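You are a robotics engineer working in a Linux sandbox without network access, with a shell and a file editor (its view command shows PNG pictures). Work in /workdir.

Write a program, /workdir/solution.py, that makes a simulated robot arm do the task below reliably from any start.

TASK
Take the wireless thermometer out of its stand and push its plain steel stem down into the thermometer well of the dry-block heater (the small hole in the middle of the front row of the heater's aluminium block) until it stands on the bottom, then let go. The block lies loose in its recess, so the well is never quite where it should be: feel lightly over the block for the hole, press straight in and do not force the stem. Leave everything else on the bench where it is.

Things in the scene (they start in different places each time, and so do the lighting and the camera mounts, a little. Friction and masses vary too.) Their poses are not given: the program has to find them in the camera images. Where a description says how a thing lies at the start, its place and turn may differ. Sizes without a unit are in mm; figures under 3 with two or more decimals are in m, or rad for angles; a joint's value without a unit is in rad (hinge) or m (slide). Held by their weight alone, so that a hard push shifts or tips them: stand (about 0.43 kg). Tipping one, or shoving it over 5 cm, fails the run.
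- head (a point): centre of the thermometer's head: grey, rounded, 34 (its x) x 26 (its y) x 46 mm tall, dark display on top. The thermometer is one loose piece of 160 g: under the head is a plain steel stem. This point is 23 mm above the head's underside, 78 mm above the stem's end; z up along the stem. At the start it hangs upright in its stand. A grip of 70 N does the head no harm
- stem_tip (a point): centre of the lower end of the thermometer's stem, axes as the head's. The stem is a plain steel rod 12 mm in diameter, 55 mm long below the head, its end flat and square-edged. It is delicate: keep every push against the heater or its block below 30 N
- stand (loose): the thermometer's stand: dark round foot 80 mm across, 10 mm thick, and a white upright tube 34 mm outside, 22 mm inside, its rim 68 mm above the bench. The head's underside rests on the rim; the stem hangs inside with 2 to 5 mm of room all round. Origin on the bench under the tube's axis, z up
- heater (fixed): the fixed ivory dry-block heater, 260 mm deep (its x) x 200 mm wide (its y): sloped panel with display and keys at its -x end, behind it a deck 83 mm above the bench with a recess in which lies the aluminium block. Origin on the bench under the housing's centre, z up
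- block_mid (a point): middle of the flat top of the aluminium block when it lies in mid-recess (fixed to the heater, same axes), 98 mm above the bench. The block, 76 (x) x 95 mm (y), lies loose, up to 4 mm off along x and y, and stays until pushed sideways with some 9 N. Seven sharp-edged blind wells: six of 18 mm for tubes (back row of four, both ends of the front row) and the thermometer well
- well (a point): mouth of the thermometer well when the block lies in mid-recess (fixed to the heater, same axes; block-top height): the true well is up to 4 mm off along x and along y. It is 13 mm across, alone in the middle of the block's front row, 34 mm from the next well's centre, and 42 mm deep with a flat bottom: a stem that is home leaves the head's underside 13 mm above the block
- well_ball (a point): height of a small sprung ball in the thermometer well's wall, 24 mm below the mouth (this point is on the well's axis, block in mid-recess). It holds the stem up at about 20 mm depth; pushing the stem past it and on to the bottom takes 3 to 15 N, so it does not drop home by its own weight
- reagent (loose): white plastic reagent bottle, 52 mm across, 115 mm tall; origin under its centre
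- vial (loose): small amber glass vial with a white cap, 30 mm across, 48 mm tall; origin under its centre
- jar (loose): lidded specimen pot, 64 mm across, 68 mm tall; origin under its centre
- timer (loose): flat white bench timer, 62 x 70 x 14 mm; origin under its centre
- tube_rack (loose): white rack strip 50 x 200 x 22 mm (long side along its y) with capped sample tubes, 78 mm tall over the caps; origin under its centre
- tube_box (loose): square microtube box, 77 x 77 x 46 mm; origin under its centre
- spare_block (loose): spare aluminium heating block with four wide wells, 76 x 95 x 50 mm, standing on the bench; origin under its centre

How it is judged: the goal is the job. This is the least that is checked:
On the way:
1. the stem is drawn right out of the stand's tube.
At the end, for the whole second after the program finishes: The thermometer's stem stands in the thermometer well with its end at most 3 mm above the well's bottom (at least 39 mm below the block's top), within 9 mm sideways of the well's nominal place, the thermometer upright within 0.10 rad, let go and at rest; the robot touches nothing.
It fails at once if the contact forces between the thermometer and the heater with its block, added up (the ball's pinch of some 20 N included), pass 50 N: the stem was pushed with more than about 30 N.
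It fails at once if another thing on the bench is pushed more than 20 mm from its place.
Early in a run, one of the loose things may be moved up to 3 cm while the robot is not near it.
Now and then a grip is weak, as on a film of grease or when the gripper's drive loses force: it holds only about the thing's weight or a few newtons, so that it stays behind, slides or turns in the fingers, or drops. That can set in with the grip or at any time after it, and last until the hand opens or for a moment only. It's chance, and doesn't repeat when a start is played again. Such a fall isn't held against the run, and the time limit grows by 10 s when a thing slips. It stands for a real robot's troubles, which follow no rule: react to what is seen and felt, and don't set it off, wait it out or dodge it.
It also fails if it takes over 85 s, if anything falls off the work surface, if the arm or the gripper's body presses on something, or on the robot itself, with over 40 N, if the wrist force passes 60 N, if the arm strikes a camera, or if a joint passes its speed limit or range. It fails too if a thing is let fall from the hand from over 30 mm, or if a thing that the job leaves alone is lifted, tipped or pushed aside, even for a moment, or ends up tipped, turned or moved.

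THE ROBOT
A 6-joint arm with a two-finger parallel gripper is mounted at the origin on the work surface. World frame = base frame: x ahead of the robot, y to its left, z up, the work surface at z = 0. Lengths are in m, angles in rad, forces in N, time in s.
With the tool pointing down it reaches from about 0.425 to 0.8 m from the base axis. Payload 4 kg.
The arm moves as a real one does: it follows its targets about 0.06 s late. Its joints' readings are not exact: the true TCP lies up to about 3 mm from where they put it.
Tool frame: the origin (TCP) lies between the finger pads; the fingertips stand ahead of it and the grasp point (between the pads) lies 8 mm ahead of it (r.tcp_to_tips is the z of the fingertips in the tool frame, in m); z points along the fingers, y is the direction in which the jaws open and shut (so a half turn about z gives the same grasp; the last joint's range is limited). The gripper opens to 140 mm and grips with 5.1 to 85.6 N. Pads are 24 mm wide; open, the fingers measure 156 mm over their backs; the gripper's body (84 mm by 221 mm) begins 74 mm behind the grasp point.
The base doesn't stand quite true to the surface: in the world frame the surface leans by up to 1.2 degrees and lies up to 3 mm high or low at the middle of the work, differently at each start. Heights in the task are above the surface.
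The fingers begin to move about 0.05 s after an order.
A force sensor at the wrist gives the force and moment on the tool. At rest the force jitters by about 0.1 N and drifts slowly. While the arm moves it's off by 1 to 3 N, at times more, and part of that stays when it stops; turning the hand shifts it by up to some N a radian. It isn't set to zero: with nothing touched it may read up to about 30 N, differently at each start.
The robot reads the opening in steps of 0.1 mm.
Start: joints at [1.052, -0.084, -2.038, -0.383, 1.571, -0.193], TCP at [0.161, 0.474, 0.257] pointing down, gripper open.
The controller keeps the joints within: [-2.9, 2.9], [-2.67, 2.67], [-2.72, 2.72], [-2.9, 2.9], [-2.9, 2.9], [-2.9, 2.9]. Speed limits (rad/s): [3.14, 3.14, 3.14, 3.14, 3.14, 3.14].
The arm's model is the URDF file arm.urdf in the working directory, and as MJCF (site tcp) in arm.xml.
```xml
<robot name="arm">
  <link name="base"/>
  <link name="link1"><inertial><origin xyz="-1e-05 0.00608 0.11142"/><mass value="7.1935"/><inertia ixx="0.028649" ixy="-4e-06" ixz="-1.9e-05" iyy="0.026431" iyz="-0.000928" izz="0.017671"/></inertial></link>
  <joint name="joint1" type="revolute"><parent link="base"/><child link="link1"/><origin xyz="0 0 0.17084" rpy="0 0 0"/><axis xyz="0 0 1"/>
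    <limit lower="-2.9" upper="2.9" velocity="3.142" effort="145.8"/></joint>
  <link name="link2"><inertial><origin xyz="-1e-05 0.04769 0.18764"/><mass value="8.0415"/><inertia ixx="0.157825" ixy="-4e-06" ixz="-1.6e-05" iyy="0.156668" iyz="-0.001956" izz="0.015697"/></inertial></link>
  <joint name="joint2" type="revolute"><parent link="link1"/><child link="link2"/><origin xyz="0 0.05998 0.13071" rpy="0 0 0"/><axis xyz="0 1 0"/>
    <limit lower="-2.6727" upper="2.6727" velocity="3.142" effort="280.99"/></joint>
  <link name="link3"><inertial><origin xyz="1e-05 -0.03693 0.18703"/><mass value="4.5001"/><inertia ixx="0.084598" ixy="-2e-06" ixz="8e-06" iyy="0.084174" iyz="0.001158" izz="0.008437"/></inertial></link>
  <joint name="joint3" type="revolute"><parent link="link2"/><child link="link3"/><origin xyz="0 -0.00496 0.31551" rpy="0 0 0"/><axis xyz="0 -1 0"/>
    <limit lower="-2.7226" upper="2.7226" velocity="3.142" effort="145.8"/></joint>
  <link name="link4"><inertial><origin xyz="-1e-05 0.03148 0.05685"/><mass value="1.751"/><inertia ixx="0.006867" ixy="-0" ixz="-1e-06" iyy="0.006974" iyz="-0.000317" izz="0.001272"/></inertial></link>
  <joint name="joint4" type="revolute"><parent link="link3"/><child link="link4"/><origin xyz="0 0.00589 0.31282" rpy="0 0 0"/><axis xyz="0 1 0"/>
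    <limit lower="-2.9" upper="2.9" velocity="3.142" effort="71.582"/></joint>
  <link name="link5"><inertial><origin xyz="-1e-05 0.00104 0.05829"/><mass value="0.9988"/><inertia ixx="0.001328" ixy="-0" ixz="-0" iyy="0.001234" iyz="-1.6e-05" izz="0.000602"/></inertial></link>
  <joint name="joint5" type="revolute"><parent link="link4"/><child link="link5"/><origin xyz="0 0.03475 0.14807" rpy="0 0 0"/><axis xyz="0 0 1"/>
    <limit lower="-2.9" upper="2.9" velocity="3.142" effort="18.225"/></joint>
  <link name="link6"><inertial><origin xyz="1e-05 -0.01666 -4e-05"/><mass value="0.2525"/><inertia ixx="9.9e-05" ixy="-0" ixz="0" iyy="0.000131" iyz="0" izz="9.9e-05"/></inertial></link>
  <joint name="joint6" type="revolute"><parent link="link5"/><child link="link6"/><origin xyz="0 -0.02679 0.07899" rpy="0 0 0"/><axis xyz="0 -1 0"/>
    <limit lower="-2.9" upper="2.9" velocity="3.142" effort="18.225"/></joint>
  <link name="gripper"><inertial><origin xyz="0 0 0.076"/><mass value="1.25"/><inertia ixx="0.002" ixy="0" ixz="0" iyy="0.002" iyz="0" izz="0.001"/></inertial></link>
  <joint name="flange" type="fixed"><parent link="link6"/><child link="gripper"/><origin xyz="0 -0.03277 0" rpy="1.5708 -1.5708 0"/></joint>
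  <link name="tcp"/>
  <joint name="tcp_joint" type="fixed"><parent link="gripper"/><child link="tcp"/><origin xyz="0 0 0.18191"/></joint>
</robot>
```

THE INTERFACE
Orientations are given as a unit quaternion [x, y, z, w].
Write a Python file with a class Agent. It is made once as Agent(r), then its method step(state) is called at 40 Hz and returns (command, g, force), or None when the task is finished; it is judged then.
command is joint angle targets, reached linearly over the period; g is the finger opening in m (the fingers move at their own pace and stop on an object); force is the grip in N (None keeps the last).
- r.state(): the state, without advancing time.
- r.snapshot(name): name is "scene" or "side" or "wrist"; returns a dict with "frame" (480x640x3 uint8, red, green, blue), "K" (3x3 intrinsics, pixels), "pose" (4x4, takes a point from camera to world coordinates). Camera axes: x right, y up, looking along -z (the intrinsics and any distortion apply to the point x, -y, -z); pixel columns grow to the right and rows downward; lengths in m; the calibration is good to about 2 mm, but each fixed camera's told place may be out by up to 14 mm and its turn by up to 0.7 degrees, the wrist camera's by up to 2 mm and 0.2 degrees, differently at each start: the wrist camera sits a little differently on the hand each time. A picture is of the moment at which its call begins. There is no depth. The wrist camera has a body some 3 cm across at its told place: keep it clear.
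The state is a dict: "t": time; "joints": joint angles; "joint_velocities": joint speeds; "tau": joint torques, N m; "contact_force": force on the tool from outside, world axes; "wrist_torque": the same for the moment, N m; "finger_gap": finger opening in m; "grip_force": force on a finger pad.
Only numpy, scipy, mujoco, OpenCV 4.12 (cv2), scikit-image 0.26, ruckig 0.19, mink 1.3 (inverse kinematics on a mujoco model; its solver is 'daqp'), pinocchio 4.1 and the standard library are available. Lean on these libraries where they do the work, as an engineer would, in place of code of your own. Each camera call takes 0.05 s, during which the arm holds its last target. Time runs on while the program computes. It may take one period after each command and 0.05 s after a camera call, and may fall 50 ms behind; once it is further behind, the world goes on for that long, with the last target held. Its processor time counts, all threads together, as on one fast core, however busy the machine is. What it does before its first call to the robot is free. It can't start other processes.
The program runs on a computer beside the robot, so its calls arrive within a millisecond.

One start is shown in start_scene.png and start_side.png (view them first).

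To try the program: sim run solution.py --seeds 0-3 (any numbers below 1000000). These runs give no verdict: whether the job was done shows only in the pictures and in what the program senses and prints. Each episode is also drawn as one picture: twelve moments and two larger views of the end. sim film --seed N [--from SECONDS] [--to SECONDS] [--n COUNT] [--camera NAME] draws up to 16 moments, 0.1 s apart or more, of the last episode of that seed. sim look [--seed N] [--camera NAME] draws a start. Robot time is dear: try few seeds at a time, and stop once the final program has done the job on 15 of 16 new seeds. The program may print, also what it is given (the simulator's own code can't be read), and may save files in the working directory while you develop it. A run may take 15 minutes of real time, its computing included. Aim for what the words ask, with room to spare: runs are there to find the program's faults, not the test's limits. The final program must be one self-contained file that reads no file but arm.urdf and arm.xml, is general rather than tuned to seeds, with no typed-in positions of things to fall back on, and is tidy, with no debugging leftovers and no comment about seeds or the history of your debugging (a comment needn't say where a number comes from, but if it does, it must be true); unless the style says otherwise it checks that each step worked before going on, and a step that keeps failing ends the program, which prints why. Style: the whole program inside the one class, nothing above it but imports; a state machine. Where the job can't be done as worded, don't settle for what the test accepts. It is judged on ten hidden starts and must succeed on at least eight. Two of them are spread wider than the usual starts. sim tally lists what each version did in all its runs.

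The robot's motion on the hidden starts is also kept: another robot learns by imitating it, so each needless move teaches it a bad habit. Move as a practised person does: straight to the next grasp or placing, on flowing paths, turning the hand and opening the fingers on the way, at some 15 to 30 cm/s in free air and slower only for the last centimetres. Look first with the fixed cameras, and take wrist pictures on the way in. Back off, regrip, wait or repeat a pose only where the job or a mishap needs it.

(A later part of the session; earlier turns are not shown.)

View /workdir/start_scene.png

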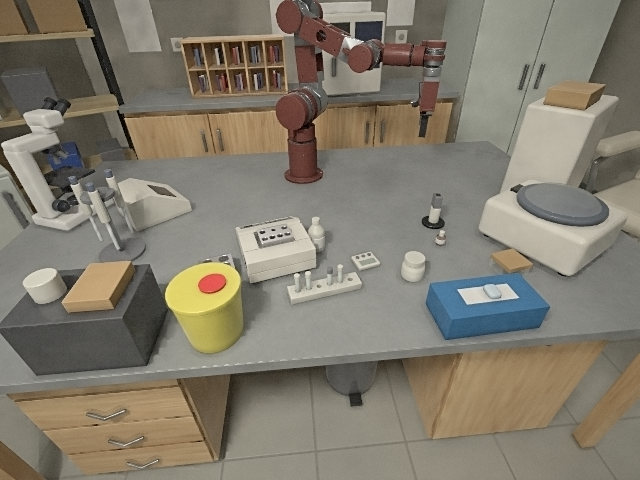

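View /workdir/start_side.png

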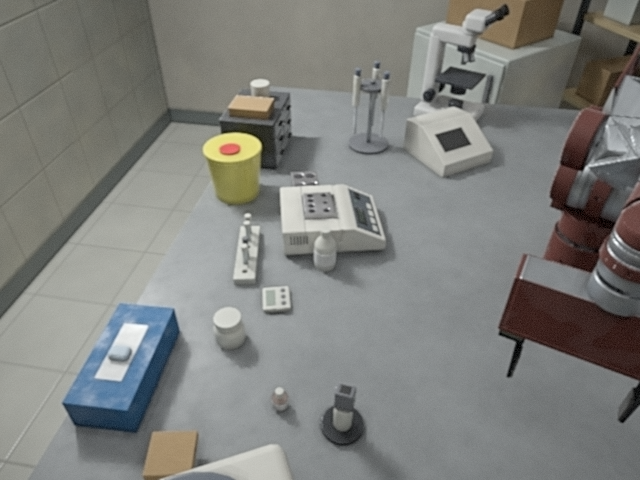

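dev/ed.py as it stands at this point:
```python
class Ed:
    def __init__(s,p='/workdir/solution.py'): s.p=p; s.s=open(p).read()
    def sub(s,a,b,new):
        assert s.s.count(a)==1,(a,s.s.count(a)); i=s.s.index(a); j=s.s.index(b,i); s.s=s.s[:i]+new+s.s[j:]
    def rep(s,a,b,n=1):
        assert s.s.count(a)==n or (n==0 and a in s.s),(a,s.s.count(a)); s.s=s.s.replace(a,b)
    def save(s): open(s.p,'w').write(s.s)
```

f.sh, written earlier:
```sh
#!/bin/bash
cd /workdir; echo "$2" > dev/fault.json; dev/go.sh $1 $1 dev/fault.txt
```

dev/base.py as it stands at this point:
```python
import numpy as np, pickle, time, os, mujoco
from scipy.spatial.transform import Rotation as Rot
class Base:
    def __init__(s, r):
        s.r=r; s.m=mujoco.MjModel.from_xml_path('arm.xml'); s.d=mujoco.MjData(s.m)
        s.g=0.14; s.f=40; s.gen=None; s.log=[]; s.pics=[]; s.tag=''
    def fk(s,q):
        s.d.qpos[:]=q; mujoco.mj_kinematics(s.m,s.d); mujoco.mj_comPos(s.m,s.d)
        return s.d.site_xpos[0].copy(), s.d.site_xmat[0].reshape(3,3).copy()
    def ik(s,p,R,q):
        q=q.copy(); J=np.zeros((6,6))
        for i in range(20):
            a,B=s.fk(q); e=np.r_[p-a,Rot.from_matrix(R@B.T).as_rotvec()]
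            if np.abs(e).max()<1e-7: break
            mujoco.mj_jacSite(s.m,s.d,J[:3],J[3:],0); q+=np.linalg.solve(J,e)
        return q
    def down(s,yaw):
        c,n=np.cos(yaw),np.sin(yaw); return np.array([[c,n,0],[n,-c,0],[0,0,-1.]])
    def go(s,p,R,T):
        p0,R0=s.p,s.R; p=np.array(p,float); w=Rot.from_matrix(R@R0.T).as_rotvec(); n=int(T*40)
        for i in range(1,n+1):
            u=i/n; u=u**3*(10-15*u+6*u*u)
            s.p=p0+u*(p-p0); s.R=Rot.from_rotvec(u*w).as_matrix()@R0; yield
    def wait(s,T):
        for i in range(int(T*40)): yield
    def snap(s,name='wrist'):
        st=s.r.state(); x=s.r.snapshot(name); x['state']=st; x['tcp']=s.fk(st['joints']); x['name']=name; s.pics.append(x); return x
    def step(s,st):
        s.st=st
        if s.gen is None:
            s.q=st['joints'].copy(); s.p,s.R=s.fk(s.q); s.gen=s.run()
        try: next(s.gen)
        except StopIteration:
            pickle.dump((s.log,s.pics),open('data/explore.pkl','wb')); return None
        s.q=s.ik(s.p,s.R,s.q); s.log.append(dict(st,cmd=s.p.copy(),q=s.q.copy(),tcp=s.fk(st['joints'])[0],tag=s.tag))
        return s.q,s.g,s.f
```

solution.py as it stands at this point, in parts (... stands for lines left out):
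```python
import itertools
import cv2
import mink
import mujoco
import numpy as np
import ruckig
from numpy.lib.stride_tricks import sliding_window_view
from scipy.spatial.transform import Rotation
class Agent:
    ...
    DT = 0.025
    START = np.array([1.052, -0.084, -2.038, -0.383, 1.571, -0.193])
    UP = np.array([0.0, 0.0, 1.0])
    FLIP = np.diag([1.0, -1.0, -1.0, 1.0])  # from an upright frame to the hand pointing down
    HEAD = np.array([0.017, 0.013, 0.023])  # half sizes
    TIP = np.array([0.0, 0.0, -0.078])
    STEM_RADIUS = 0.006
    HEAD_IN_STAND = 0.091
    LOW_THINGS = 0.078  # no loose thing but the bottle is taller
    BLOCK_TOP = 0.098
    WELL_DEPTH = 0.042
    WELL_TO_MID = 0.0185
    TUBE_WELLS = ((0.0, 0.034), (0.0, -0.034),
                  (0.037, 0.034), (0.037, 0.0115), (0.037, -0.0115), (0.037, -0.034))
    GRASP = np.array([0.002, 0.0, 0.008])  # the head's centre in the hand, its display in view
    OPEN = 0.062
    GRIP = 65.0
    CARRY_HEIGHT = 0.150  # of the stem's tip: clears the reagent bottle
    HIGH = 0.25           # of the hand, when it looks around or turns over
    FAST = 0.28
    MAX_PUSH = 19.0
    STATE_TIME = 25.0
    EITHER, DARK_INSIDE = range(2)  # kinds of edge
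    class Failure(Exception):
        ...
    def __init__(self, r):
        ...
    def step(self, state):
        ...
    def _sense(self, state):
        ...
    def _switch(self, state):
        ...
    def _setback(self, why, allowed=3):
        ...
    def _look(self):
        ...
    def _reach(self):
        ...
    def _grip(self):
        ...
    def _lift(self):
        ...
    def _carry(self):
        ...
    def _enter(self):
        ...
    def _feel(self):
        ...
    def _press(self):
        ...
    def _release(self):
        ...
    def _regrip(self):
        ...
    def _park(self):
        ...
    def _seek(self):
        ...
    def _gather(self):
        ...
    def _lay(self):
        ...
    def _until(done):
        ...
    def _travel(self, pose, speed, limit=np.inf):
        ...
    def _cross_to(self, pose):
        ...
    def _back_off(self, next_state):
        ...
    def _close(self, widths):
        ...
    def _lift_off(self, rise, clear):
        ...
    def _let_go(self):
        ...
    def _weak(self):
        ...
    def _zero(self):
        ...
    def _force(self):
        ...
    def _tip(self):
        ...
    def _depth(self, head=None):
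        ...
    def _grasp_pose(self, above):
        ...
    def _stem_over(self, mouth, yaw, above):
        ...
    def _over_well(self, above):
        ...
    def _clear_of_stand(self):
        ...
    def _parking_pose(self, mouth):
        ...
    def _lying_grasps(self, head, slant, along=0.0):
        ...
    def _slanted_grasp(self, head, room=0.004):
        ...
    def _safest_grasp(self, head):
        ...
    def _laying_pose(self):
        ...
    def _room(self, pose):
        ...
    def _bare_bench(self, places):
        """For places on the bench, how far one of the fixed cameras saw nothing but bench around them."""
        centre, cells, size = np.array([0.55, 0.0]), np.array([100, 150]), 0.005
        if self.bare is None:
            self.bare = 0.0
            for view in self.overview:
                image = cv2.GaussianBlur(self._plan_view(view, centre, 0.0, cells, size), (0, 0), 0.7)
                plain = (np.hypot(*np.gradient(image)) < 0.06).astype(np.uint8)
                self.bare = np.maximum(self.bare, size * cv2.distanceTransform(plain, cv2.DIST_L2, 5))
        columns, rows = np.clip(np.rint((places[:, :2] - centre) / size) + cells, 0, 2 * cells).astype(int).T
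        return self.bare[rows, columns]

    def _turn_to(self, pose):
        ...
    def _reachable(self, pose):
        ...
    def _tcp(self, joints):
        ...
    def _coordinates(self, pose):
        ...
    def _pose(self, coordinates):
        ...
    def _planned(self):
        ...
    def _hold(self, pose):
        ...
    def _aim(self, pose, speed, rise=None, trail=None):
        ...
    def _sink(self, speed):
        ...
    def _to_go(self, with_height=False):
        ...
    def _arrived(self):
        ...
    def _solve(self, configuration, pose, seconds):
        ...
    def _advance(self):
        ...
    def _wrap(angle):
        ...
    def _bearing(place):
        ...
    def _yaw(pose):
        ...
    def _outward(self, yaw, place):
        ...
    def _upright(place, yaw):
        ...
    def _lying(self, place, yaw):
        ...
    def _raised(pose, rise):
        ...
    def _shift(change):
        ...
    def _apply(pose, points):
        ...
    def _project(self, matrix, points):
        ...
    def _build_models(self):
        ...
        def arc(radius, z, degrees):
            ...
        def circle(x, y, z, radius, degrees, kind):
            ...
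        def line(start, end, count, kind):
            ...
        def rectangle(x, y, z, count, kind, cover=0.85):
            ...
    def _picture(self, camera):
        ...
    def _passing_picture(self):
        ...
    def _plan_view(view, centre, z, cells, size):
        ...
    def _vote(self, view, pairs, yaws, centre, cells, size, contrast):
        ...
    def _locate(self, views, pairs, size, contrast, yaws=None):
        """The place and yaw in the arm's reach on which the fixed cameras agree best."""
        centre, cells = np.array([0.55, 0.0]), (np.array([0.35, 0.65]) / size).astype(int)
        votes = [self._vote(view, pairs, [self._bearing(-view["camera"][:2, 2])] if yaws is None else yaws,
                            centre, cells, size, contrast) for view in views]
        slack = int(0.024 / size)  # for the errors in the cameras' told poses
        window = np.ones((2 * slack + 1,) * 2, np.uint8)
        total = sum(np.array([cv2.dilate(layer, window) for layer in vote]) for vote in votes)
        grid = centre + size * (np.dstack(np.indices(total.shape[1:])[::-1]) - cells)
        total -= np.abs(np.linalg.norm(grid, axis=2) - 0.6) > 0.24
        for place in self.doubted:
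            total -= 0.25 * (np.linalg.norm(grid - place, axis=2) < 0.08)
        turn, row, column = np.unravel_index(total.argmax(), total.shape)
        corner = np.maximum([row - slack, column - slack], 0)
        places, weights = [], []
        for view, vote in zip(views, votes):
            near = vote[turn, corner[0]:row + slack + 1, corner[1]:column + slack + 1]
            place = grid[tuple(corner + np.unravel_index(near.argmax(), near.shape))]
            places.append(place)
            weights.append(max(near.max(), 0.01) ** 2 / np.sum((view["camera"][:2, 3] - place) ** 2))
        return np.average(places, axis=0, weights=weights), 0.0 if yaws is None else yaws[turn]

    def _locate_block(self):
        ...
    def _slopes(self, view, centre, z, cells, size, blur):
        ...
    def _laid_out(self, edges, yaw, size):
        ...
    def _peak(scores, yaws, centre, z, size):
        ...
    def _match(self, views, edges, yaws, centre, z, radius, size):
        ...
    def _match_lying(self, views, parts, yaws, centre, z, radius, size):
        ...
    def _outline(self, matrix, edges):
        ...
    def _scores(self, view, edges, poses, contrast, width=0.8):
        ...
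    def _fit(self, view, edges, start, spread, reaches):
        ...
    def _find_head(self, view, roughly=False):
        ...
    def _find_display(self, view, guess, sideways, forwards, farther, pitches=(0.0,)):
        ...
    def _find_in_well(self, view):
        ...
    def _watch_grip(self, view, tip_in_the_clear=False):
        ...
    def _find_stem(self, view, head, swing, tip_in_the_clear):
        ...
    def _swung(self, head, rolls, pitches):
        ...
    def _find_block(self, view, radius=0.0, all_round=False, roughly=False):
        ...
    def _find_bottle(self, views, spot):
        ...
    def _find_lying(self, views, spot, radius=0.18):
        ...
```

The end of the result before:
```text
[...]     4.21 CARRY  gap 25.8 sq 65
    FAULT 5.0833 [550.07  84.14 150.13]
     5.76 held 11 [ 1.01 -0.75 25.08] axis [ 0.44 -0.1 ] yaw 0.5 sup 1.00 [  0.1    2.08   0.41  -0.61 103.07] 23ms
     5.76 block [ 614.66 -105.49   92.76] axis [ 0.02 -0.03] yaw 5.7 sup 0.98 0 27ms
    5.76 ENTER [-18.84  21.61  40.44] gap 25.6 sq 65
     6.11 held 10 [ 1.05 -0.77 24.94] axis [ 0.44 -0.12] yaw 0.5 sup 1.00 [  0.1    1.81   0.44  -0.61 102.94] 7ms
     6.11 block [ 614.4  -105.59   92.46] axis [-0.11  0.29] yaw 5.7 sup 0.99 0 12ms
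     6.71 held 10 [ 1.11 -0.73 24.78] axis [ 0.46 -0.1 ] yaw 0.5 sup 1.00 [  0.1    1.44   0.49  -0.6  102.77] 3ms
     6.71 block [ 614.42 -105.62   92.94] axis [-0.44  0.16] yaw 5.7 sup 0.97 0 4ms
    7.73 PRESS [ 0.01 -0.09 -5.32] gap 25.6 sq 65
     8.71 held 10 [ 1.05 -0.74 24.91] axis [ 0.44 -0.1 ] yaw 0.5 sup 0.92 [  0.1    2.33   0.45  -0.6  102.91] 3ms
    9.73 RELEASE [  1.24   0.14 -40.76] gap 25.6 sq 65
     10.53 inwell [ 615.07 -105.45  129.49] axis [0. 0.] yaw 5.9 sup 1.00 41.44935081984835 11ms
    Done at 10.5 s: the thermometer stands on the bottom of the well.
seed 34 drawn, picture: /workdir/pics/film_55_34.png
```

```bash
cd /workdir && sed -n 1,345p solution.py
```

```bash
cd /workdir && sed -n 345,545p solution.py; sed -n 836,840p solution.py; python - <<'E'
import re,ast
s=open('/workdir/solution.py').read()
t=ast.parse(s)
print([type(n).__name__ for n in t.body])
names=[n.name for n in t.body[-1].body if isinstance(n,ast.FunctionDef)]+[x.id for n in t.body[-1].body if isinstance(n,ast.Assign) for x in ast.walk(n.targets[0]) if isinstance(x,ast.Name)]+list(set(re.findall(r'self\.(\w+)',s)))
print({n:len(re.findall(r'\b'+n+r'\b',s)) for n in names if len(re.findall(r'\b'+n+r'\b',s))<2})
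print(len(s.splitlines()))
E
```

```text
import itertools

import cv2
import mink
import mujoco
import numpy as np
import ruckig
from numpy.lib.stride_tricks import sliding_window_view
from scipy.spatial.transform import Rotation


class Agent:
    """Moves the thermometer from its stand into the well of the dry-block heater.

    A state machine. Each state is a generator that yields once per control period and
    returns the name of the next state. The usual way through is

        LOOK > REACH > GRIP > LIFT > CARRY > ENTER > PRESS > RELEASE > DONE

    with FEEL between ENTER and PRESS if the stem lands beside the hole. After a slip, PARK
    stands the thermometer in its stand for a fresh grip and REGRIP renews the grip in the
    well; after a drop, SEEK finds it, GATHER picks it up and LAY moves it to a clear place
    if it must be gripped anew to be stood up.

    Poses are 4x4 matrices. The thermometer's frame is at the head's centre and the block's
    at the mouth of the well, both with z up. The stem's tip and the well are measured with
    the same wrist camera, so the camera's and the arm's offsets cancel.
    """

    DT = 0.025
    START = np.array([1.052, -0.084, -2.038, -0.383, 1.571, -0.193])
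    UP = np.array([0.0, 0.0, 1.0])
    FLIP = np.diag([1.0, -1.0, -1.0, 1.0])  # from an upright frame to the hand pointing down

    HEAD = np.array([0.017, 0.013, 0.023])  # half sizes
    TIP = np.array([0.0, 0.0, -0.078])
    STEM_RADIUS = 0.006
    HEAD_IN_STAND = 0.091
    LOW_THINGS = 0.078  # no loose thing but the bottle is taller
    BLOCK_TOP = 0.098
    WELL_DEPTH = 0.042
    WELL_TO_MID = 0.0185
    TUBE_WELLS = ((0.0, 0.034), (0.0, -0.034),
                  (0.037, 0.034), (0.037, 0.0115), (0.037, -0.0115), (0.037, -0.034))

    GRASP = np.array([0.002, 0.0, 0.008])  # the head's centre in the hand, its display in view
    OPEN = 0.062
    GRIP = 65.0
    CARRY_HEIGHT = 0.150  # of the stem's tip: clears the reagent bottle
    HIGH = 0.25           # of the hand, when it looks around or turns over
    FAST = 0.28
    MAX_PUSH = 19.0
    STATE_TIME = 25.0

    EITHER, DARK_INSIDE = range(2)  # kinds of edge

    class Failure(Exception):
        """The job cannot go on."""

    def __init__(self, r):
        cv2.setNumThreads(1)
        self.r = r
        model = mujoco.MjModel.from_xml_path("arm.xml")
        self.commanded, self.scratch = mink.Configuration(model), mink.Configuration(model)
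        self.ik_task = mink.FrameTask("tcp", "site", position_cost=1.0, orientation_cost=0.3)
        self.ik_limits = [mink.ConfigurationLimit(model, min_distance_from_limits=0.04),
                          mink.VelocityLimit(model, {model.joint(i).name: 2.0 for i in range(6)})]
        # The hand's height is planned apart from x, y, yaw and tilt, so that moves can overlap.
        self.across, self.height = ruckig.InputParameter(5), ruckig.InputParameter(1)
        self.planners = [(ruckig.Ruckig(n, self.DT), plan, ruckig.OutputParameter(n))
                         for n, plan in ((5, self.across), (1, self.height))]
        self._build_models()
        self.states = {"LOOK": self._look, "REACH": self._reach, "GRIP": self._grip, "LIFT": self._lift,
                       "CARRY": self._carry, "ENTER": self._enter, "FEEL": self._feel, "PRESS": self._press,
                       "RELEASE": self._release, "REGRIP": self._regrip, "PARK": self._park,
                       "SEEK": self._seek, "GATHER": self._gather, "LAY": self._lay}
        self.state, self.running, self.since, self.setbacks = None, None, 0.0, {}
        self.t = self.gap = self.squeeze = self.hand = None
        self.forces, self.tare = [], np.zeros(3)
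        self.goal, self.opening, self.hurry = None, self.OPEN, False
        self.stand = self.head = self.block = self.bottle = self.entry_yaw = None
        self.overview = self.bare = self.eye = None
        self.doubted = []  # places where the wrist camera did not find what the fixed ones promised
        self.held, self.tops, self.tip_clarity = None, [], 0.0  # the thermometer's pose in the hand, and its evidence
        self.carrying = self.bottomed = False

    # ---------------------------------------------------------------- the state machine

    def step(self, state):
        self._sense(state)
        try:
            if self.state is None:
                # The waiting arm sags below its start; taking over from the sagged joints would make it dip again.
                self.commanded.update(np.clip(self.START, state["joints"] - 0.015, state["joints"] + 0.015))
                self._hold(self._tcp(self.commanded.q))
                self._switch("LOOK")
            elif self.carrying and self.gap < 1.5 * self.HEAD[1]:
                self.carrying = False
                self._setback("the thermometer left the fingers")
                self._switch("SEEK")
            elif self.t - self.since > self.STATE_TIME:
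                raise self.Failure("the step does not come to an end")
            while True:
                try:
                    next(self.running)
                    return self._advance(), self.opening, self.GRIP
                except StopIteration as result:
                    if result.value == "DONE":
                        print(f"Done at {self.t:.1f} s: the thermometer stands on the bottom of the well.")
                        return None
                    self._switch(result.value)
        except self.Failure as why:
            print(f"Gave up in {self.state} at {self.t:.1f} s: {why}.")
            return None

    def _sense(self, state):
        self.t, self.gap, self.squeeze = state["t"], state["finger_gap"], state["grip_force"]
        self.hand = self._tcp(state["joints"])
        self.forces = self.forces[-5:] + [np.array(state["contact_force"])]

    def _switch(self, state):
        self.state, self.running, self.since = state, self.states[state](), self.t

    def _setback(self, why, allowed=3):
        """Notes a mishap; one that keeps coming back ends the program."""
        self.setbacks[why] = self.setbacks.get(why, 0) + 1
        if self.setbacks[why] > allowed:
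            raise self.Failure(f"{why}, {allowed + 1} times")
        print(f"{self.t:.1f} s: {why}")

    # ---------------------------------------------------------------- states of the usual way

    def _look(self):
        """Rough poses of the thermometer and the heater from the two fixed cameras."""
        views = [self._picture(camera) for camera in ("side", "scene")]
        place, _ = self._locate(views, self.stand_pairs, 0.004, 0.35)
        score, top, yaw = self._match(views[:1], self.head_top, np.arange(16) * np.pi / 16, place,
                                      self.HEAD_IN_STAND + self.HEAD[2], 0.03, 0.0015)
        place, yaw = (top[:2], yaw) if score > 0.5 else (place, self._bearing(place))
        self.stand = self._upright([*place, 0.0], self._outward(yaw, place))
        self.head = self._raised(self.stand, self.HEAD_IN_STAND)
        if self.overview is None:
            self.overview = views
            self._locate_block()
        yield
        return "REACH"

    def _reach(self):
        """To the head in its stand, steered by two wrist pictures as the hand slows down above it."""
        self.opening = self.OPEN
        above = 0.06
        for distance, roughly in ((0.028, True), (0.003, False)):
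            self._aim(self._grasp_pose(above), self.FAST, trail=0.25)
            yield
            yield from self._until(lambda: self._to_go() < distance and self.hand[2, 3] < self.goal[2, 3] + 0.04)
            head = self._find_head((yield from self._passing_picture()), roughly)
            if head is not None:
                self.head, above = head, 0.04
        if head is None:
            self._setback("the thermometer is not seen in its stand")
            self.doubted.append(self.head[:2, 3])
            yield from self._travel(self._raised(self.goal, self.HIGH - self.goal[2, 3]), self.FAST)
            return "LOOK"
        if np.linalg.norm((self._grasp_pose(0.0) - self.goal)[:2, 3]) > 0.012:
            self._setback("the stand is not where it was seen")
            return "REACH"
        if not (yield from self._travel(self._grasp_pose(0.0), 0.15, limit=10.0)):
            self._setback("the fingers met something on the way down")
            yield from self._travel(self._raised(self.hand, 0.05), 0.15)
            return "REACH"
        return "GRIP"

    def _grip(self):
        """Closes on the head in the stand."""
        if (yield from self._close([2 * self.HEAD[1]])):
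            self.held[:3, :3] = self.FLIP[:3, :3]
            return "LIFT"
        self._setback("the fingers did not close on the head")
        yield from self._let_go()
        return "REACH"

    def _lift(self):
        """Straight up out of the tube and off towards the heater, with a look at the stem over the bare bench."""
        rim, gripped = self.head[2, 3] - self.HEAD[2], self.held
        if not (yield from self._lift_off(self.CARRY_HEIGHT - self._tip()[2], lambda: self._tip()[2] > rim + 0.005)):
            return "GRIP"
        square = self._yaw(self.block)
        self.entry_yaw = square + np.clip(self._wrap(self._yaw(self.hand) - square), -0.1, 0.1)
        self._aim(self._over_well(self.CARRY_HEIGHT - self.BLOCK_TOP), 0.14, rise=0.22)
        yield from self._until(lambda: self._tip()[2] > rim + 0.06 and self._clear_of_stand())
        self._watch_grip((yield from self._passing_picture()), tip_in_the_clear=True)
        if self.held[2, 3] - gripped[2, 3] > 0.007:
            self._setback("the thermometer slid in the fingers as it was lifted")
            return "PARK"
        return "CARRY"

    def _carry(self):
        """Over to the heater, finding the block as the hand slows down and starts to sink."""
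        self._aim(self._over_well(self.CARRY_HEIGHT - self.BLOCK_TOP), self.FAST)
        yield
        yield from self._until(lambda: self._to_go() < 0.06)
        self._sink(0.04 if self._depth() < -0.04 else 0.0)
        yield from self._until(lambda: self._to_go() < 0.028)
        view = yield from self._passing_picture()
        seen, _ = self._watch_grip(view, tip_in_the_clear=self._to_go() > 0.012)
        block = self._find_block(view, 0.07, roughly=True)
        if block is None or not seen:
            yield from self._travel(self._over_well(0.07), 0.15)
            view = self._picture("wrist")
            seen, _ = self._watch_grip(view, tip_in_the_clear=True)
            block = self._find_block(view, 0.12, all_round=True)
        if block is None or not seen:
            self._setback("the block is not seen" if block is None else "the head is not seen in the hand")
            if block is None:
                self.doubted.append(self.block[:2, 3])
                self._locate_block()
            return "CARRY" if seen else "PARK"
        self.block = block
        return "ENTER"

    def _enter(self):
        """Down a funnel into the well: ever slower, and never lower than the aim allows."""
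        looks, trim, touch = [0.030, 0.009], np.zeros(2), 7.0
        self._zero()
        while self._depth() < 0.005:
            height = -self._depth()
            pose = self._over_well(height)
            off = (self._apply(pose @ self.held, self.TIP) - self._tip())[:2]
            if self._force()[2] > touch:
                return "FEEL"
            if looks and height < looks[0] and np.linalg.norm(off) < 0.003:
                looks.pop(0)
                if not looks:
                    self._zero()
                    touch = 2.5
                view = yield from self._passing_picture()
                seen, _ = self._watch_grip(view)
                block = self._find_block(view, 0.01 if looks else 0.0)
                if block is None or not seen:
                    self._setback("the close look at the stem and the well failed")
                    return (yield from self._back_off("CARRY"))
                self.block = block
            elif height > 0 and np.linalg.norm((pose - self._planned())[:2, 3] + trim) < 0.0004:
                trim = np.clip(trim + 0.08 * off, -0.001, 0.001)  # takes out the arm's tracking error
            pose[:2, 3] += trim
            floor = min(0.025, 3 * np.linalg.norm(off))
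            aimed = not looks and (np.linalg.norm(off) < 0.0004 or not 0.0015 < height < 0.004)
            self._aim(pose, self.FAST)
            self._sink(np.clip(2.4 * (height - floor), 0.013 if aimed and floor < 0.006 else -0.05, 0.08))
            yield
        return "PRESS"

    def _feel(self):
        """Slides the stem lightly over the block, in a spiral, until it sinks into the hole."""
        self._hold(self._raised(self.hand, -0.0004))
        _, slipped = self._watch_grip(self._picture("wrist"))
        top, pose = self._depth(), self._planned()
        if not slipped:
            # The touch gives the tip's true height, and so its true place on the camera's line of sight.
            sight = self._tip() - self._apply(self.hand, self.eye)
            lead = (sight / sight[2] * np.clip(top, -0.003, 0.003))[:2]
            spiral, angle, pitch = np.zeros(2), 0.0, 0.0007 / (2 * np.pi)
            while self._depth() < top + 0.004 and pitch * angle < 0.0035 and self.t < self.since + 16:
                force = self._force()
                if self._depth() > top + 0.0006 or force[2] < 1.0:
                    pose[:2, 3] += 0.0005 * force[:2] * self.DT
                elif np.any(lead):
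                    stride = np.clip(lead, -1e-4, 1e-4)
                    pose[:2, 3] -= stride
                    lead = lead - stride
                else:
                    angle += min(0.25, 0.005 * self.DT / (pitch * angle + 1e-6))
                    onward = pitch * angle * np.array([np.cos(angle), np.sin(angle)])
                    pose[:2, 3] += onward - spiral
                    spiral = onward
                pose[2, 3] += np.clip(0.002 * (force[2] - 3.0), -0.006, 0.01) * self.DT
                self._hold(pose)
                yield
            self._watch_grip(self._picture("wrist"))
            if self._depth() > top + 0.003:
                return "PRESS"
        self._setback("the stem did not find the hole")
        return (yield from self._back_off("CARRY" if self.setbacks["the stem did not find the hole"] % 2 else "PARK"))

    def _press(self):
        """Along the well's axis, giving way sideways, past the ball until the bottom stops the stem."""
        pose, axis = self._planned(), self.block[:3, 2]
        speed, drag, depths, straining = 0.012, [], [self._depth()] * 2, 0
        look_at = 0.028 if self._depth() < 0.028 else np.inf
        self.bottomed = False
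        while not self.bottomed and straining < 16 and self._depth() < self.WELL_DEPTH + 0.005:
            force, depth = self._force(), self._depth()
            push = force @ axis
            if depth > 0.017 and self._weak():
                break
            if depth > look_at:
                look_at = np.inf
                seen, slipped = self._watch_grip(self._picture("wrist"))
                if slipped or not seen:
                    break
            if 0.026 < depth < 0.034:
                drag.append(push)
            straining += push > self.MAX_PUSH - 2
            stopped = depth - depths[-2] < 0.0002 and push > min(max(drag, default=8.0) + 4, self.MAX_PUSH - 2)
            self.bottomed = stopped and depth > self.WELL_DEPTH - 0.007
            depths.append(depth)
            cruise = np.interp(self.WELL_DEPTH - depth, [0.004, 0.010], [0.007, 0.025])
            speed = max(min(speed + 0.003, cruise, 0.0016 * (self.MAX_PUSH - push)), -0.003)
            pose[:3, 3] += self.DT * (0.001 * (force - push * axis) - speed * axis)
            self._hold(pose)
            yield
        self._hold(self.hand)
        if self._depth() < 0.008:
            self._setback("the stem stuck in the mouth of the well")
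            return (yield from self._back_off("PARK"))
        return "RELEASE"

    def _release(self):
        """Lets go, draws the hand off upwards and checks that the thermometer stays home."""
        self.head = self.hand @ self.held
        yield from self._let_go()
        if not self.bottomed:
            self._setback("the stem stopped short of the bottom")
            return "REGRIP"
        yield from self._travel(self._raised(self.hand, 0.055), 0.18)
        head = self._find_in_well(self._picture("wrist"))
        if head is None or self._depth(head) < self.WELL_DEPTH - 0.010:
            self._setback("the thermometer is not seen to be home")
            return "REGRIP"
        return "DONE"

    # ---------------------------------------------------------------- states for mishaps

    def _regrip(self):
        """Takes a fresh grip on the thermometer that stands in the well, and rights it."""
        self.opening = self.OPEN
        pivot = self._upright(self.block[:3, 3] - 0.01 * self.UP, self._yaw(self.head))
        self.head = self._raised(pivot, -self.TIP[2] - 0.01)
        yield from self._travel(self._grasp_pose(0.005), 0.12)
        head = self._find_in_well(self._picture("wrist"))
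        if head is None:
            self._setback("the thermometer is not seen in the well")
            return "SEEK"
        # Resting on the ball, it leans. The closing fingers take out the lean along y, the arm that along x.
        pivot[:3, :3] = self._upright(0, self._yaw(head))[:3, :3]
```

```text
        pivot[:3, :3] = self._upright(0, self._yaw(head))[:3, :3]
        x, _, z = self._apply(np.linalg.inv(pivot) @ head, self.HEAD[2] * self.UP)
        self.head = (pivot @ self._shift([0, 0, 0, 0, np.arctan2(x, z), 0])
                     @ self._shift([0, 0, np.hypot(x, z) - self.HEAD[2], 0, 0, 0]))
        yield from self._travel(self._grasp_pose(0.0), 0.1, limit=10.0)
        if not (yield from self._close([2 * self.HEAD[1]])):
            self._setback("the fingers did not close on the head")
            yield from self._let_go()
            return "REGRIP"
        self.entry_yaw = self._yaw(self.hand)
        yield from self._travel(self._over_well(-self._depth()), 0.03, limit=8.0)
        return "PRESS"

    def _park(self):
        """Stands the thermometer in its stand, however it lies in the hand, and lets go."""
        mouth = self._raised(self.stand, self.HEAD_IN_STAND - self.HEAD[2])
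        if np.linalg.norm((self._tip() - mouth[:3, 3])[:2]) < 0.01:
            over = self._raised(self.goal, mouth[2, 3] + 0.01 - self._apply(self.goal @ self.held, self.TIP)[2])
        else:
            over = self._parking_pose(mouth)
            yield from self._cross_to(over)
        offsets = [(0.0, 0.0)] + [(0.006 * np.cos(a), 0.006 * np.sin(a)) for a in np.arange(6) * np.pi / 3]
        for offset in offsets:
            above = over.copy()
            above[:2, 3] += offset
            if self._tip()[2] > mouth[2, 3] - 0.005:
                yield from self._travel(above, 0.1, limit=6.0)
                if not (yield from self._travel(self._raised(above, -0.022), 0.015, limit=2.5)):
                    yield from self._travel(self._raised(self.hand, 0.005), 0.05)
                    continue
            if (yield from self._travel(self._raised(above, -0.055), 0.05, limit=5.0)):
                yield from self._travel(self._raised(above, -0.069), 0.015, limit=2.5)
            yield from self._let_go()
            self.head = self._raised(self.stand, self.HEAD_IN_STAND)
            yield from self._travel(self._raised(self.hand, 0.07), 0.2)
            return "REACH"
        raise self.Failure("the stem does not go into the stand")

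    def _seek(self):
        """Finds the thermometer that has left the hand: in its stand, in the well or lying."""
        self.opening = self.OPEN
        tip = self._tip()
        if np.linalg.norm(tip[:2] - self.stand[:2, 3]) < 0.02:
            self._aim(self._grasp_pose(0.07), 0.2)
            yield from self._until(self._arrived)
            if self._find_head(self._picture("wrist")) is not None:
                return "REACH"
        elif np.linalg.norm((tip - self.block[:3, 3])[:2]) < 0.02:
            self.head = self._upright(self.block[:3, 3], self._yaw(self.hand))
            yield from self._until(lambda: self.gap > 0.04)
            if self._find_in_well(self._picture("wrist")) is not None:
                return "REGRIP"
        self.opening = 0.14
        spot = tip[:2] + 0.5 * np.array(self.across.current_velocity[:2])
        yaw = self._yaw(self._planned())
        views = []
        for side in (1, -1):
            pose = self._upright([*spot, self.HIGH], yaw) @ self.FLIP @ self._shift([-0.03, 0.05 * side, 0, 0, 0, 0])
            if self.hand[2, 3] < 0.2:
                self._aim(self._raised(self.hand, self.HIGH - self.hand[2, 3]), 0.2)
                yield from self._until(lambda: self.hand[2, 3] > 0.2)
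            yield from self._travel(pose, self.FAST)
            views.append(self._picture("wrist"))
        for view in views:
            block = self._find_block(view, 0.05)
            self.block = self.block if block is None else block
        self.bottle = self._find_bottle(views, spot)
        head = self._find_lying(views, spot)
        if head is None:
            self._setback("the fallen thermometer is not found", allowed=1)
            return "SEEK"
        self.head = head
        return "GATHER"

    def _gather(self):
        """Picks up the lying thermometer: at a slant if there is room, so that it can be stood up."""
        self.opening = 0.056
        grasp = self._slanted_grasp(self.head)
        slanted = grasp is not None
        if not slanted:
            grasp = self._safest_grasp(self.head)
        yield from self._cross_to(self._raised(grasp, 0.014))
        touched = not (yield from self._travel(self._raised(grasp, -0.010), 0.015, limit=3.0))
        surface = self._apply(self.hand, np.array([[x, 0, self.r.tcp_to_tips] for x in (-0.012, 0.012)]))[:, 2].min()
        if touched:
            yield from self._travel(self._raised(self.hand, 0.003), 0.03)
        while (yield from self._close(2 * self.HEAD[:2])):
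            if touched:  # the fingertips have measured the height, and the grip tells which side is down
                self.head[2, 3] = surface + self.HEAD[0] + self.HEAD[1] - self.gap / 2
                self.held = np.linalg.inv(self.hand) @ self.head
            if (yield from self._lift_off(0.04, lambda: self._to_go(with_height=True) < 0.012)):
                return "PARK" if slanted else "LAY"
        self._setback("the lying thermometer was missed", allowed=2)
        yield from self._let_go()
        return "SEEK"

    def _lay(self):
        """Lays the thermometer on a clear part of the bench, where it can be gripped at a slant."""
        down = self._laying_pose()
        yield from self._cross_to(self._raised(down, 0.02))
        yield from self._travel(self._raised(down, -0.02), 0.015, limit=3.0)
        place = (self.hand @ self.held)[:2, 3]
        yield from self._let_go()
        views = []
        for rise in (0.07, 0.13):
            yield from self._travel(self._raised(down, rise), 0.2)
            views.append(self._picture("wrist"))
        head = self._find_lying(views, place, radius=0.04)
        if head is None:
            self._setback("the thermometer is not seen where it was laid")
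            return "SEEK"
        self.head = head
        return "GATHER"

    # ---------------------------------------------------------------- actions shared by states

    @staticmethod
    def _until(done):
        while not done():
            yield

    def _travel(self, pose, speed, limit=np.inf):
        """Moves to a pose. Returns False if a force over the limit stopped the hand."""
        self._zero()
        self._aim(pose, speed)
        while not self._arrived():
            if np.linalg.norm(self._force()) > limit:
                self._hold(self.hand)
                return False
            yield
        return True

    def _cross_to(self, pose):
        """Up, over everything on the bench, and down to a pose."""
        self._aim(self._raised(self._planned(), self.HIGH - self._planned()[2, 3]), 0.2)
        yield from self._until(lambda: self.hand[2, 3] > self.HIGH - 0.06)
        self._aim(self._raised(pose, self.HIGH - pose[2, 3]), self.FAST)
        yield from self._until(lambda: self._to_go() < 0.015)
        if not (yield from self._travel(pose, 0.2, limit=12.0)):
            raise self.Failure("the hand met something on the way down")

    def _back_off(self, next_state):
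        """Lifts the stem clear of the block."""
        self._aim(self._raised(self.hand, self._depth() + 0.04), 0.12)
        yield from self._until(lambda: self._depth() < -0.025)
        return next_state

    def _close(self, widths):
        """Closes the fingers. Returns whether they stopped on one of the head's widths."""
        self.opening = 0.0
        until = self.t + 0.6
        yield from self._until(lambda: not self._weak() or self.t > until)
        yield
        self.held, self.tops = np.linalg.inv(self.hand) @ self.head, []
        self.carrying = np.abs(np.subtract(widths, self.gap)).min() < 0.003
        return self.carrying

    def _lift_off(self, rise, clear):
        """Starts straight up. If the grip goes weak on the way, sets the thermometer back and returns False."""
        start = self.goal
        self._aim(self._raised(start, rise), 0.22)
        yield from self._until(lambda: clear() or self._weak())
        if not self._weak():
            return True
        self._setback("the grip went weak at the lift")
        risen = self._planned()[2, 3] - start[2, 3] + 0.2 * self.height.current_velocity[0]
        yield from self._travel(self._raised(start, min(risen, 0.025)), 0.15)
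        yield from self._travel(start, 0.03, limit=5.0)  # slowly, for it may have slid down in the fingers
        yield from self._let_go()
        yield from self._travel(start, 0.08)
        return False

    def _let_go(self):
        self.carrying, self.opening = False, self.OPEN
        width = min(self.gap + 0.012, self.OPEN - 0.002)
        yield from self._until(lambda: self.gap > width)

    def _weak(self):
        return self.squeeze < 0.5 * self.GRIP

    def _zero(self):
        self.tare = np.mean(self.forces, axis=0)

    def _force(self):
        return np.mean(self.forces[-2:], axis=0) - self.tare

    def _tip(self):
        return self._apply(self.hand @ self.held, self.TIP)

    def _depth(self, head=None):
        """How far the stem's tip is below the block's top."""
        tip = self._tip() if head is None else self._apply(head, self.TIP)
        return (self.block[:3, 3] - tip) @ self.block[:3, 2]

    # ---------------------------------------------------------------- where the hand should be

    def _grasp_pose(self, above):
        pose = self._upright(self.head[:3, 3], self._yaw(self.head)) @ self.FLIP
        return self._raised(pose @ self._shift([*-self.GRASP, 0, 0, 0]), above)

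    def _stem_over(self, mouth, yaw, above):
        either, dark, top = self.EITHER, self.DARK_INSIDE, self.HEAD[2]
        self.foot = np.array(circle(0, 0, 0, 0.04, np.arange(0, 360, 6), either))
        self.cap = np.array(circle(0, 0, 0, 0.012, np.arange(0, 360, 15), dark)) * [1, 1, 1, -1, -1, 1, 1]  # light inside
        self.rims = np.array([row for x, y in self.TUBE_WELLS
                              for row in circle(x, y, 0, 0.009, np.arange(0, 360, 15), dark)])
['Import', 'Import', 'Import', 'Import', 'Import', 'Import', 'ImportFrom', 'ImportFrom', 'ClassDef']
{'__init__': 1}
1171
```

```bash
cd /workdir && cat > dev/p.py <<'E'
from ed import Ed
e=Ed()
e.rep('''            if depth > 0.017 and self._weak():
                break
            if depth > look_at:
''','''            if depth > look_at or (depth > 0.017 and self._weak()):
''')
e.rep('''                if slipped or not seen:
                    break''','''                if slipped or not seen or self._weak():
                    break''')
e.sub('''    with FEEL between ENTER and PRESS''','''    """

    DT''','''    with FEEL between ENTER and PRESS if the stem lands beside the hole. A grip that goes
    weak at the lift is renewed on the spot. After a later slip, PARK stands the thermometer
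    in its stand for a fresh grip, or REGRIP renews the grip in the well. After a drop, SEEK
    finds it, GATHER picks it up and LAY moves it to a clear place if it must be gripped anew
    to be stood up.

    Poses are 4x4 matrices. The thermometer's frame is at the head's centre and the block's
    at the mouth of the well, both with z up. The stem's tip and the well are measured with
    the same wrist camera, so the camera's and the arm's offsets largely cancel.
''')
e.rep('# no loose thing but the bottle is taller','# the tallest of the things to be left alone, the bottle apart')
e.rep('''    FLIP = np.diag(''','''    WORK_CENTRE = np.array([0.55, 0.0])  # of the part of the bench that the fixed cameras search
    FLIP = np.diag(''')
e.rep('np.array([0.55, 0.0]), np.array([100, 150])','self.WORK_CENTRE, np.array([100, 150])')
e.rep('np.array([0.55, 0.0]), (np.array([0.35, 0.65])','self.WORK_CENTRE, (np.array([0.35, 0.65])')
e.rep('''- 0.6) > 0.24
''','''- 0.6) > 0.24  # out of reach
''')
e.rep('''        self.cap = np.array(circle(0, 0, 0, 0.012, np.arange(0, 360, 15), dark)) * [1, 1, 1, -1, -1, 1, 1]  # light inside
''','''        # The bottle's cap is light inside, so its outline runs the other way round.
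        self.cap = np.array(circle(0, 0, 0, 0.012, np.arange(0, 360, 15), dark)) * [1, 1, 1, -1, -1, 1, 1]
''')
e.rep('''        """Straight up out of the tube''','''        """Straight up out of the tube''')
e.save()
f=Ed('/workdir/dev/fault.txt')
f.rep('''    def step(s,st):''','''    def _look(s):
        first=s.overview is None
        nxt=yield from super()._look()
        if first and 'stand' in s.F: s.head[:2,3]+=s.F['stand']; s.stand[:2,3]+=s.F['stand']
        if first and 'block' in s.F: s.block[:2,3]+=s.F['block']
        return nxt
    def step(s,st):''')
f.save()
E
python dev/p.py; awk 'length>120{print FILENAME":"FNR": "length}' solution.py; dev/f.sh 35 '{"stand":[0.037,0.01],"block":[0.035,0.02]}' | grep -v held; dev/f.sh 36 '{"stand":[-0.06,-0.16],"block":[-0.08,0.22]}' | grep -v ' held '
```

```text
seed 35: ran (12.5 s)
  peaks (forces smoothed over 0.04 s; joint_speed as a share of its limit): {'wrist_N': 10.56, 'joint_speed': 0.22}
    0.00 LOOK  gap 140.5 sq 0
    0.12 REACH  gap 140.5 sq 0
     2.15 head [553.3  233.17  88.28] axis [-0.01  0.  ] yaw 13.5 sup 0.23 0 15ms
     2.85 head [554.1  233.59  91.98] axis [-0.01 -0.  ] yaw 14.1 sup 0.42 0 12ms
    3.40 GRIP  gap 61.9 sq 0
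    3.70 LIFT  gap 25.8 sq 65
    4.75 CARRY  gap 25.8 sq 65
     6.38 block [ 452.28 -235.13   91.62] axis [-0.01 -0.06] yaw 16.1 sup 0.97 0 23ms
    6.38 ENTER  gap 25.8 sq 65
     7.05 block [ 451.97 -234.36   92.82] axis [-0.17 -0.88] yaw 15.8 sup 0.97 0 4ms
     7.58 block [ 452.01 -234.3    92.99] axis [-0.26 -1.14] yaw 15.8 sup 0.96 0 4ms
    8.55 PRESS [-0.1  -0.12 -5.08] gap 25.8 sq 65
    10.35 RELEASE [  0.98  -0.87 -39.49] gap 25.8 sq 65
     11.15 inwell [ 453.89 -234.96  132.61] axis [-0. -0.] yaw 13.6 sup 0.92 38.37213973991832 16ms
    Done at 11.2 s: the thermometer stands on the bottom of the well.
seed 35 drawn, picture: /workdir/pics/film_56_35.png
seed 36: ran (16.08 s, 0.36 s of it while the program computed)
  peaks (forces smoothed over 0.04 s; joint_speed as a share of its limit): {'wrist_N': 9.56, 'joint_speed': 0.26}
    0.00 LOOK  gap 140.5 sq 0
    0.19 REACH  gap 140.5 sq 0
     2.07 head None [np.float64(0.75)]
     2.27 head None [0.0]
    2.3 s: the thermometer is not seen in its stand
    3.17 LOOK  gap 61.9 sq 0
    3.29 REACH  gap 61.9 sq 0
     4.24 head [503.77 289.83  92.47] axis [-0. -0.] yaw -1.0 sup 0.43 0 7ms
     4.57 head [503.5  289.92  90.53] axis [-0.01 -0.  ] yaw -0.8 sup 0.43 0 11ms
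    5.22 GRIP  gap 61.9 sq 0
    5.52 LIFT  gap 25.8 sq 65
    6.69 CARRY  gap 25.8 sq 65
     7.82 block None [np.float64(1.0), np.float64(1.0)]
     8.39 block None [np.float64(1.0), np.float64(1.0)]
    8.4 s: the block is not seen
     9.88 block [ 616.35 -254.17   96.75] axis [-0.01  0.  ] yaw -2.9 sup 1.00 0 27ms
    9.88 ENTER [-14.97  15.25  50.02] gap 25.8 sq 65
     10.46 block [ 616.05 -254.34   96.82] axis [ 0.43 -0.52] yaw -3.0 sup 0.99 0 11ms
     10.78 block [ 616.02 -254.28   97.09] axis [0.2  0.05] yaw -2.9 sup 1.00 0 4ms
    11.88 PRESS [-0.05  0.1  -5.19] gap 25.8 sq 65
    13.93 RELEASE [  0.54  -0.34 -40.98] gap 25.8 sq 65
     14.73 inwell [ 617.28 -254.45  134.23] axis [0. 0.] yaw -0.5 sup 1.00 40.854891256018576 19ms
    Done at 14.7 s: the thermometer stands on the bottom of the well.
seed 36 drawn, picture: /workdir/pics/film_57_36.png
```

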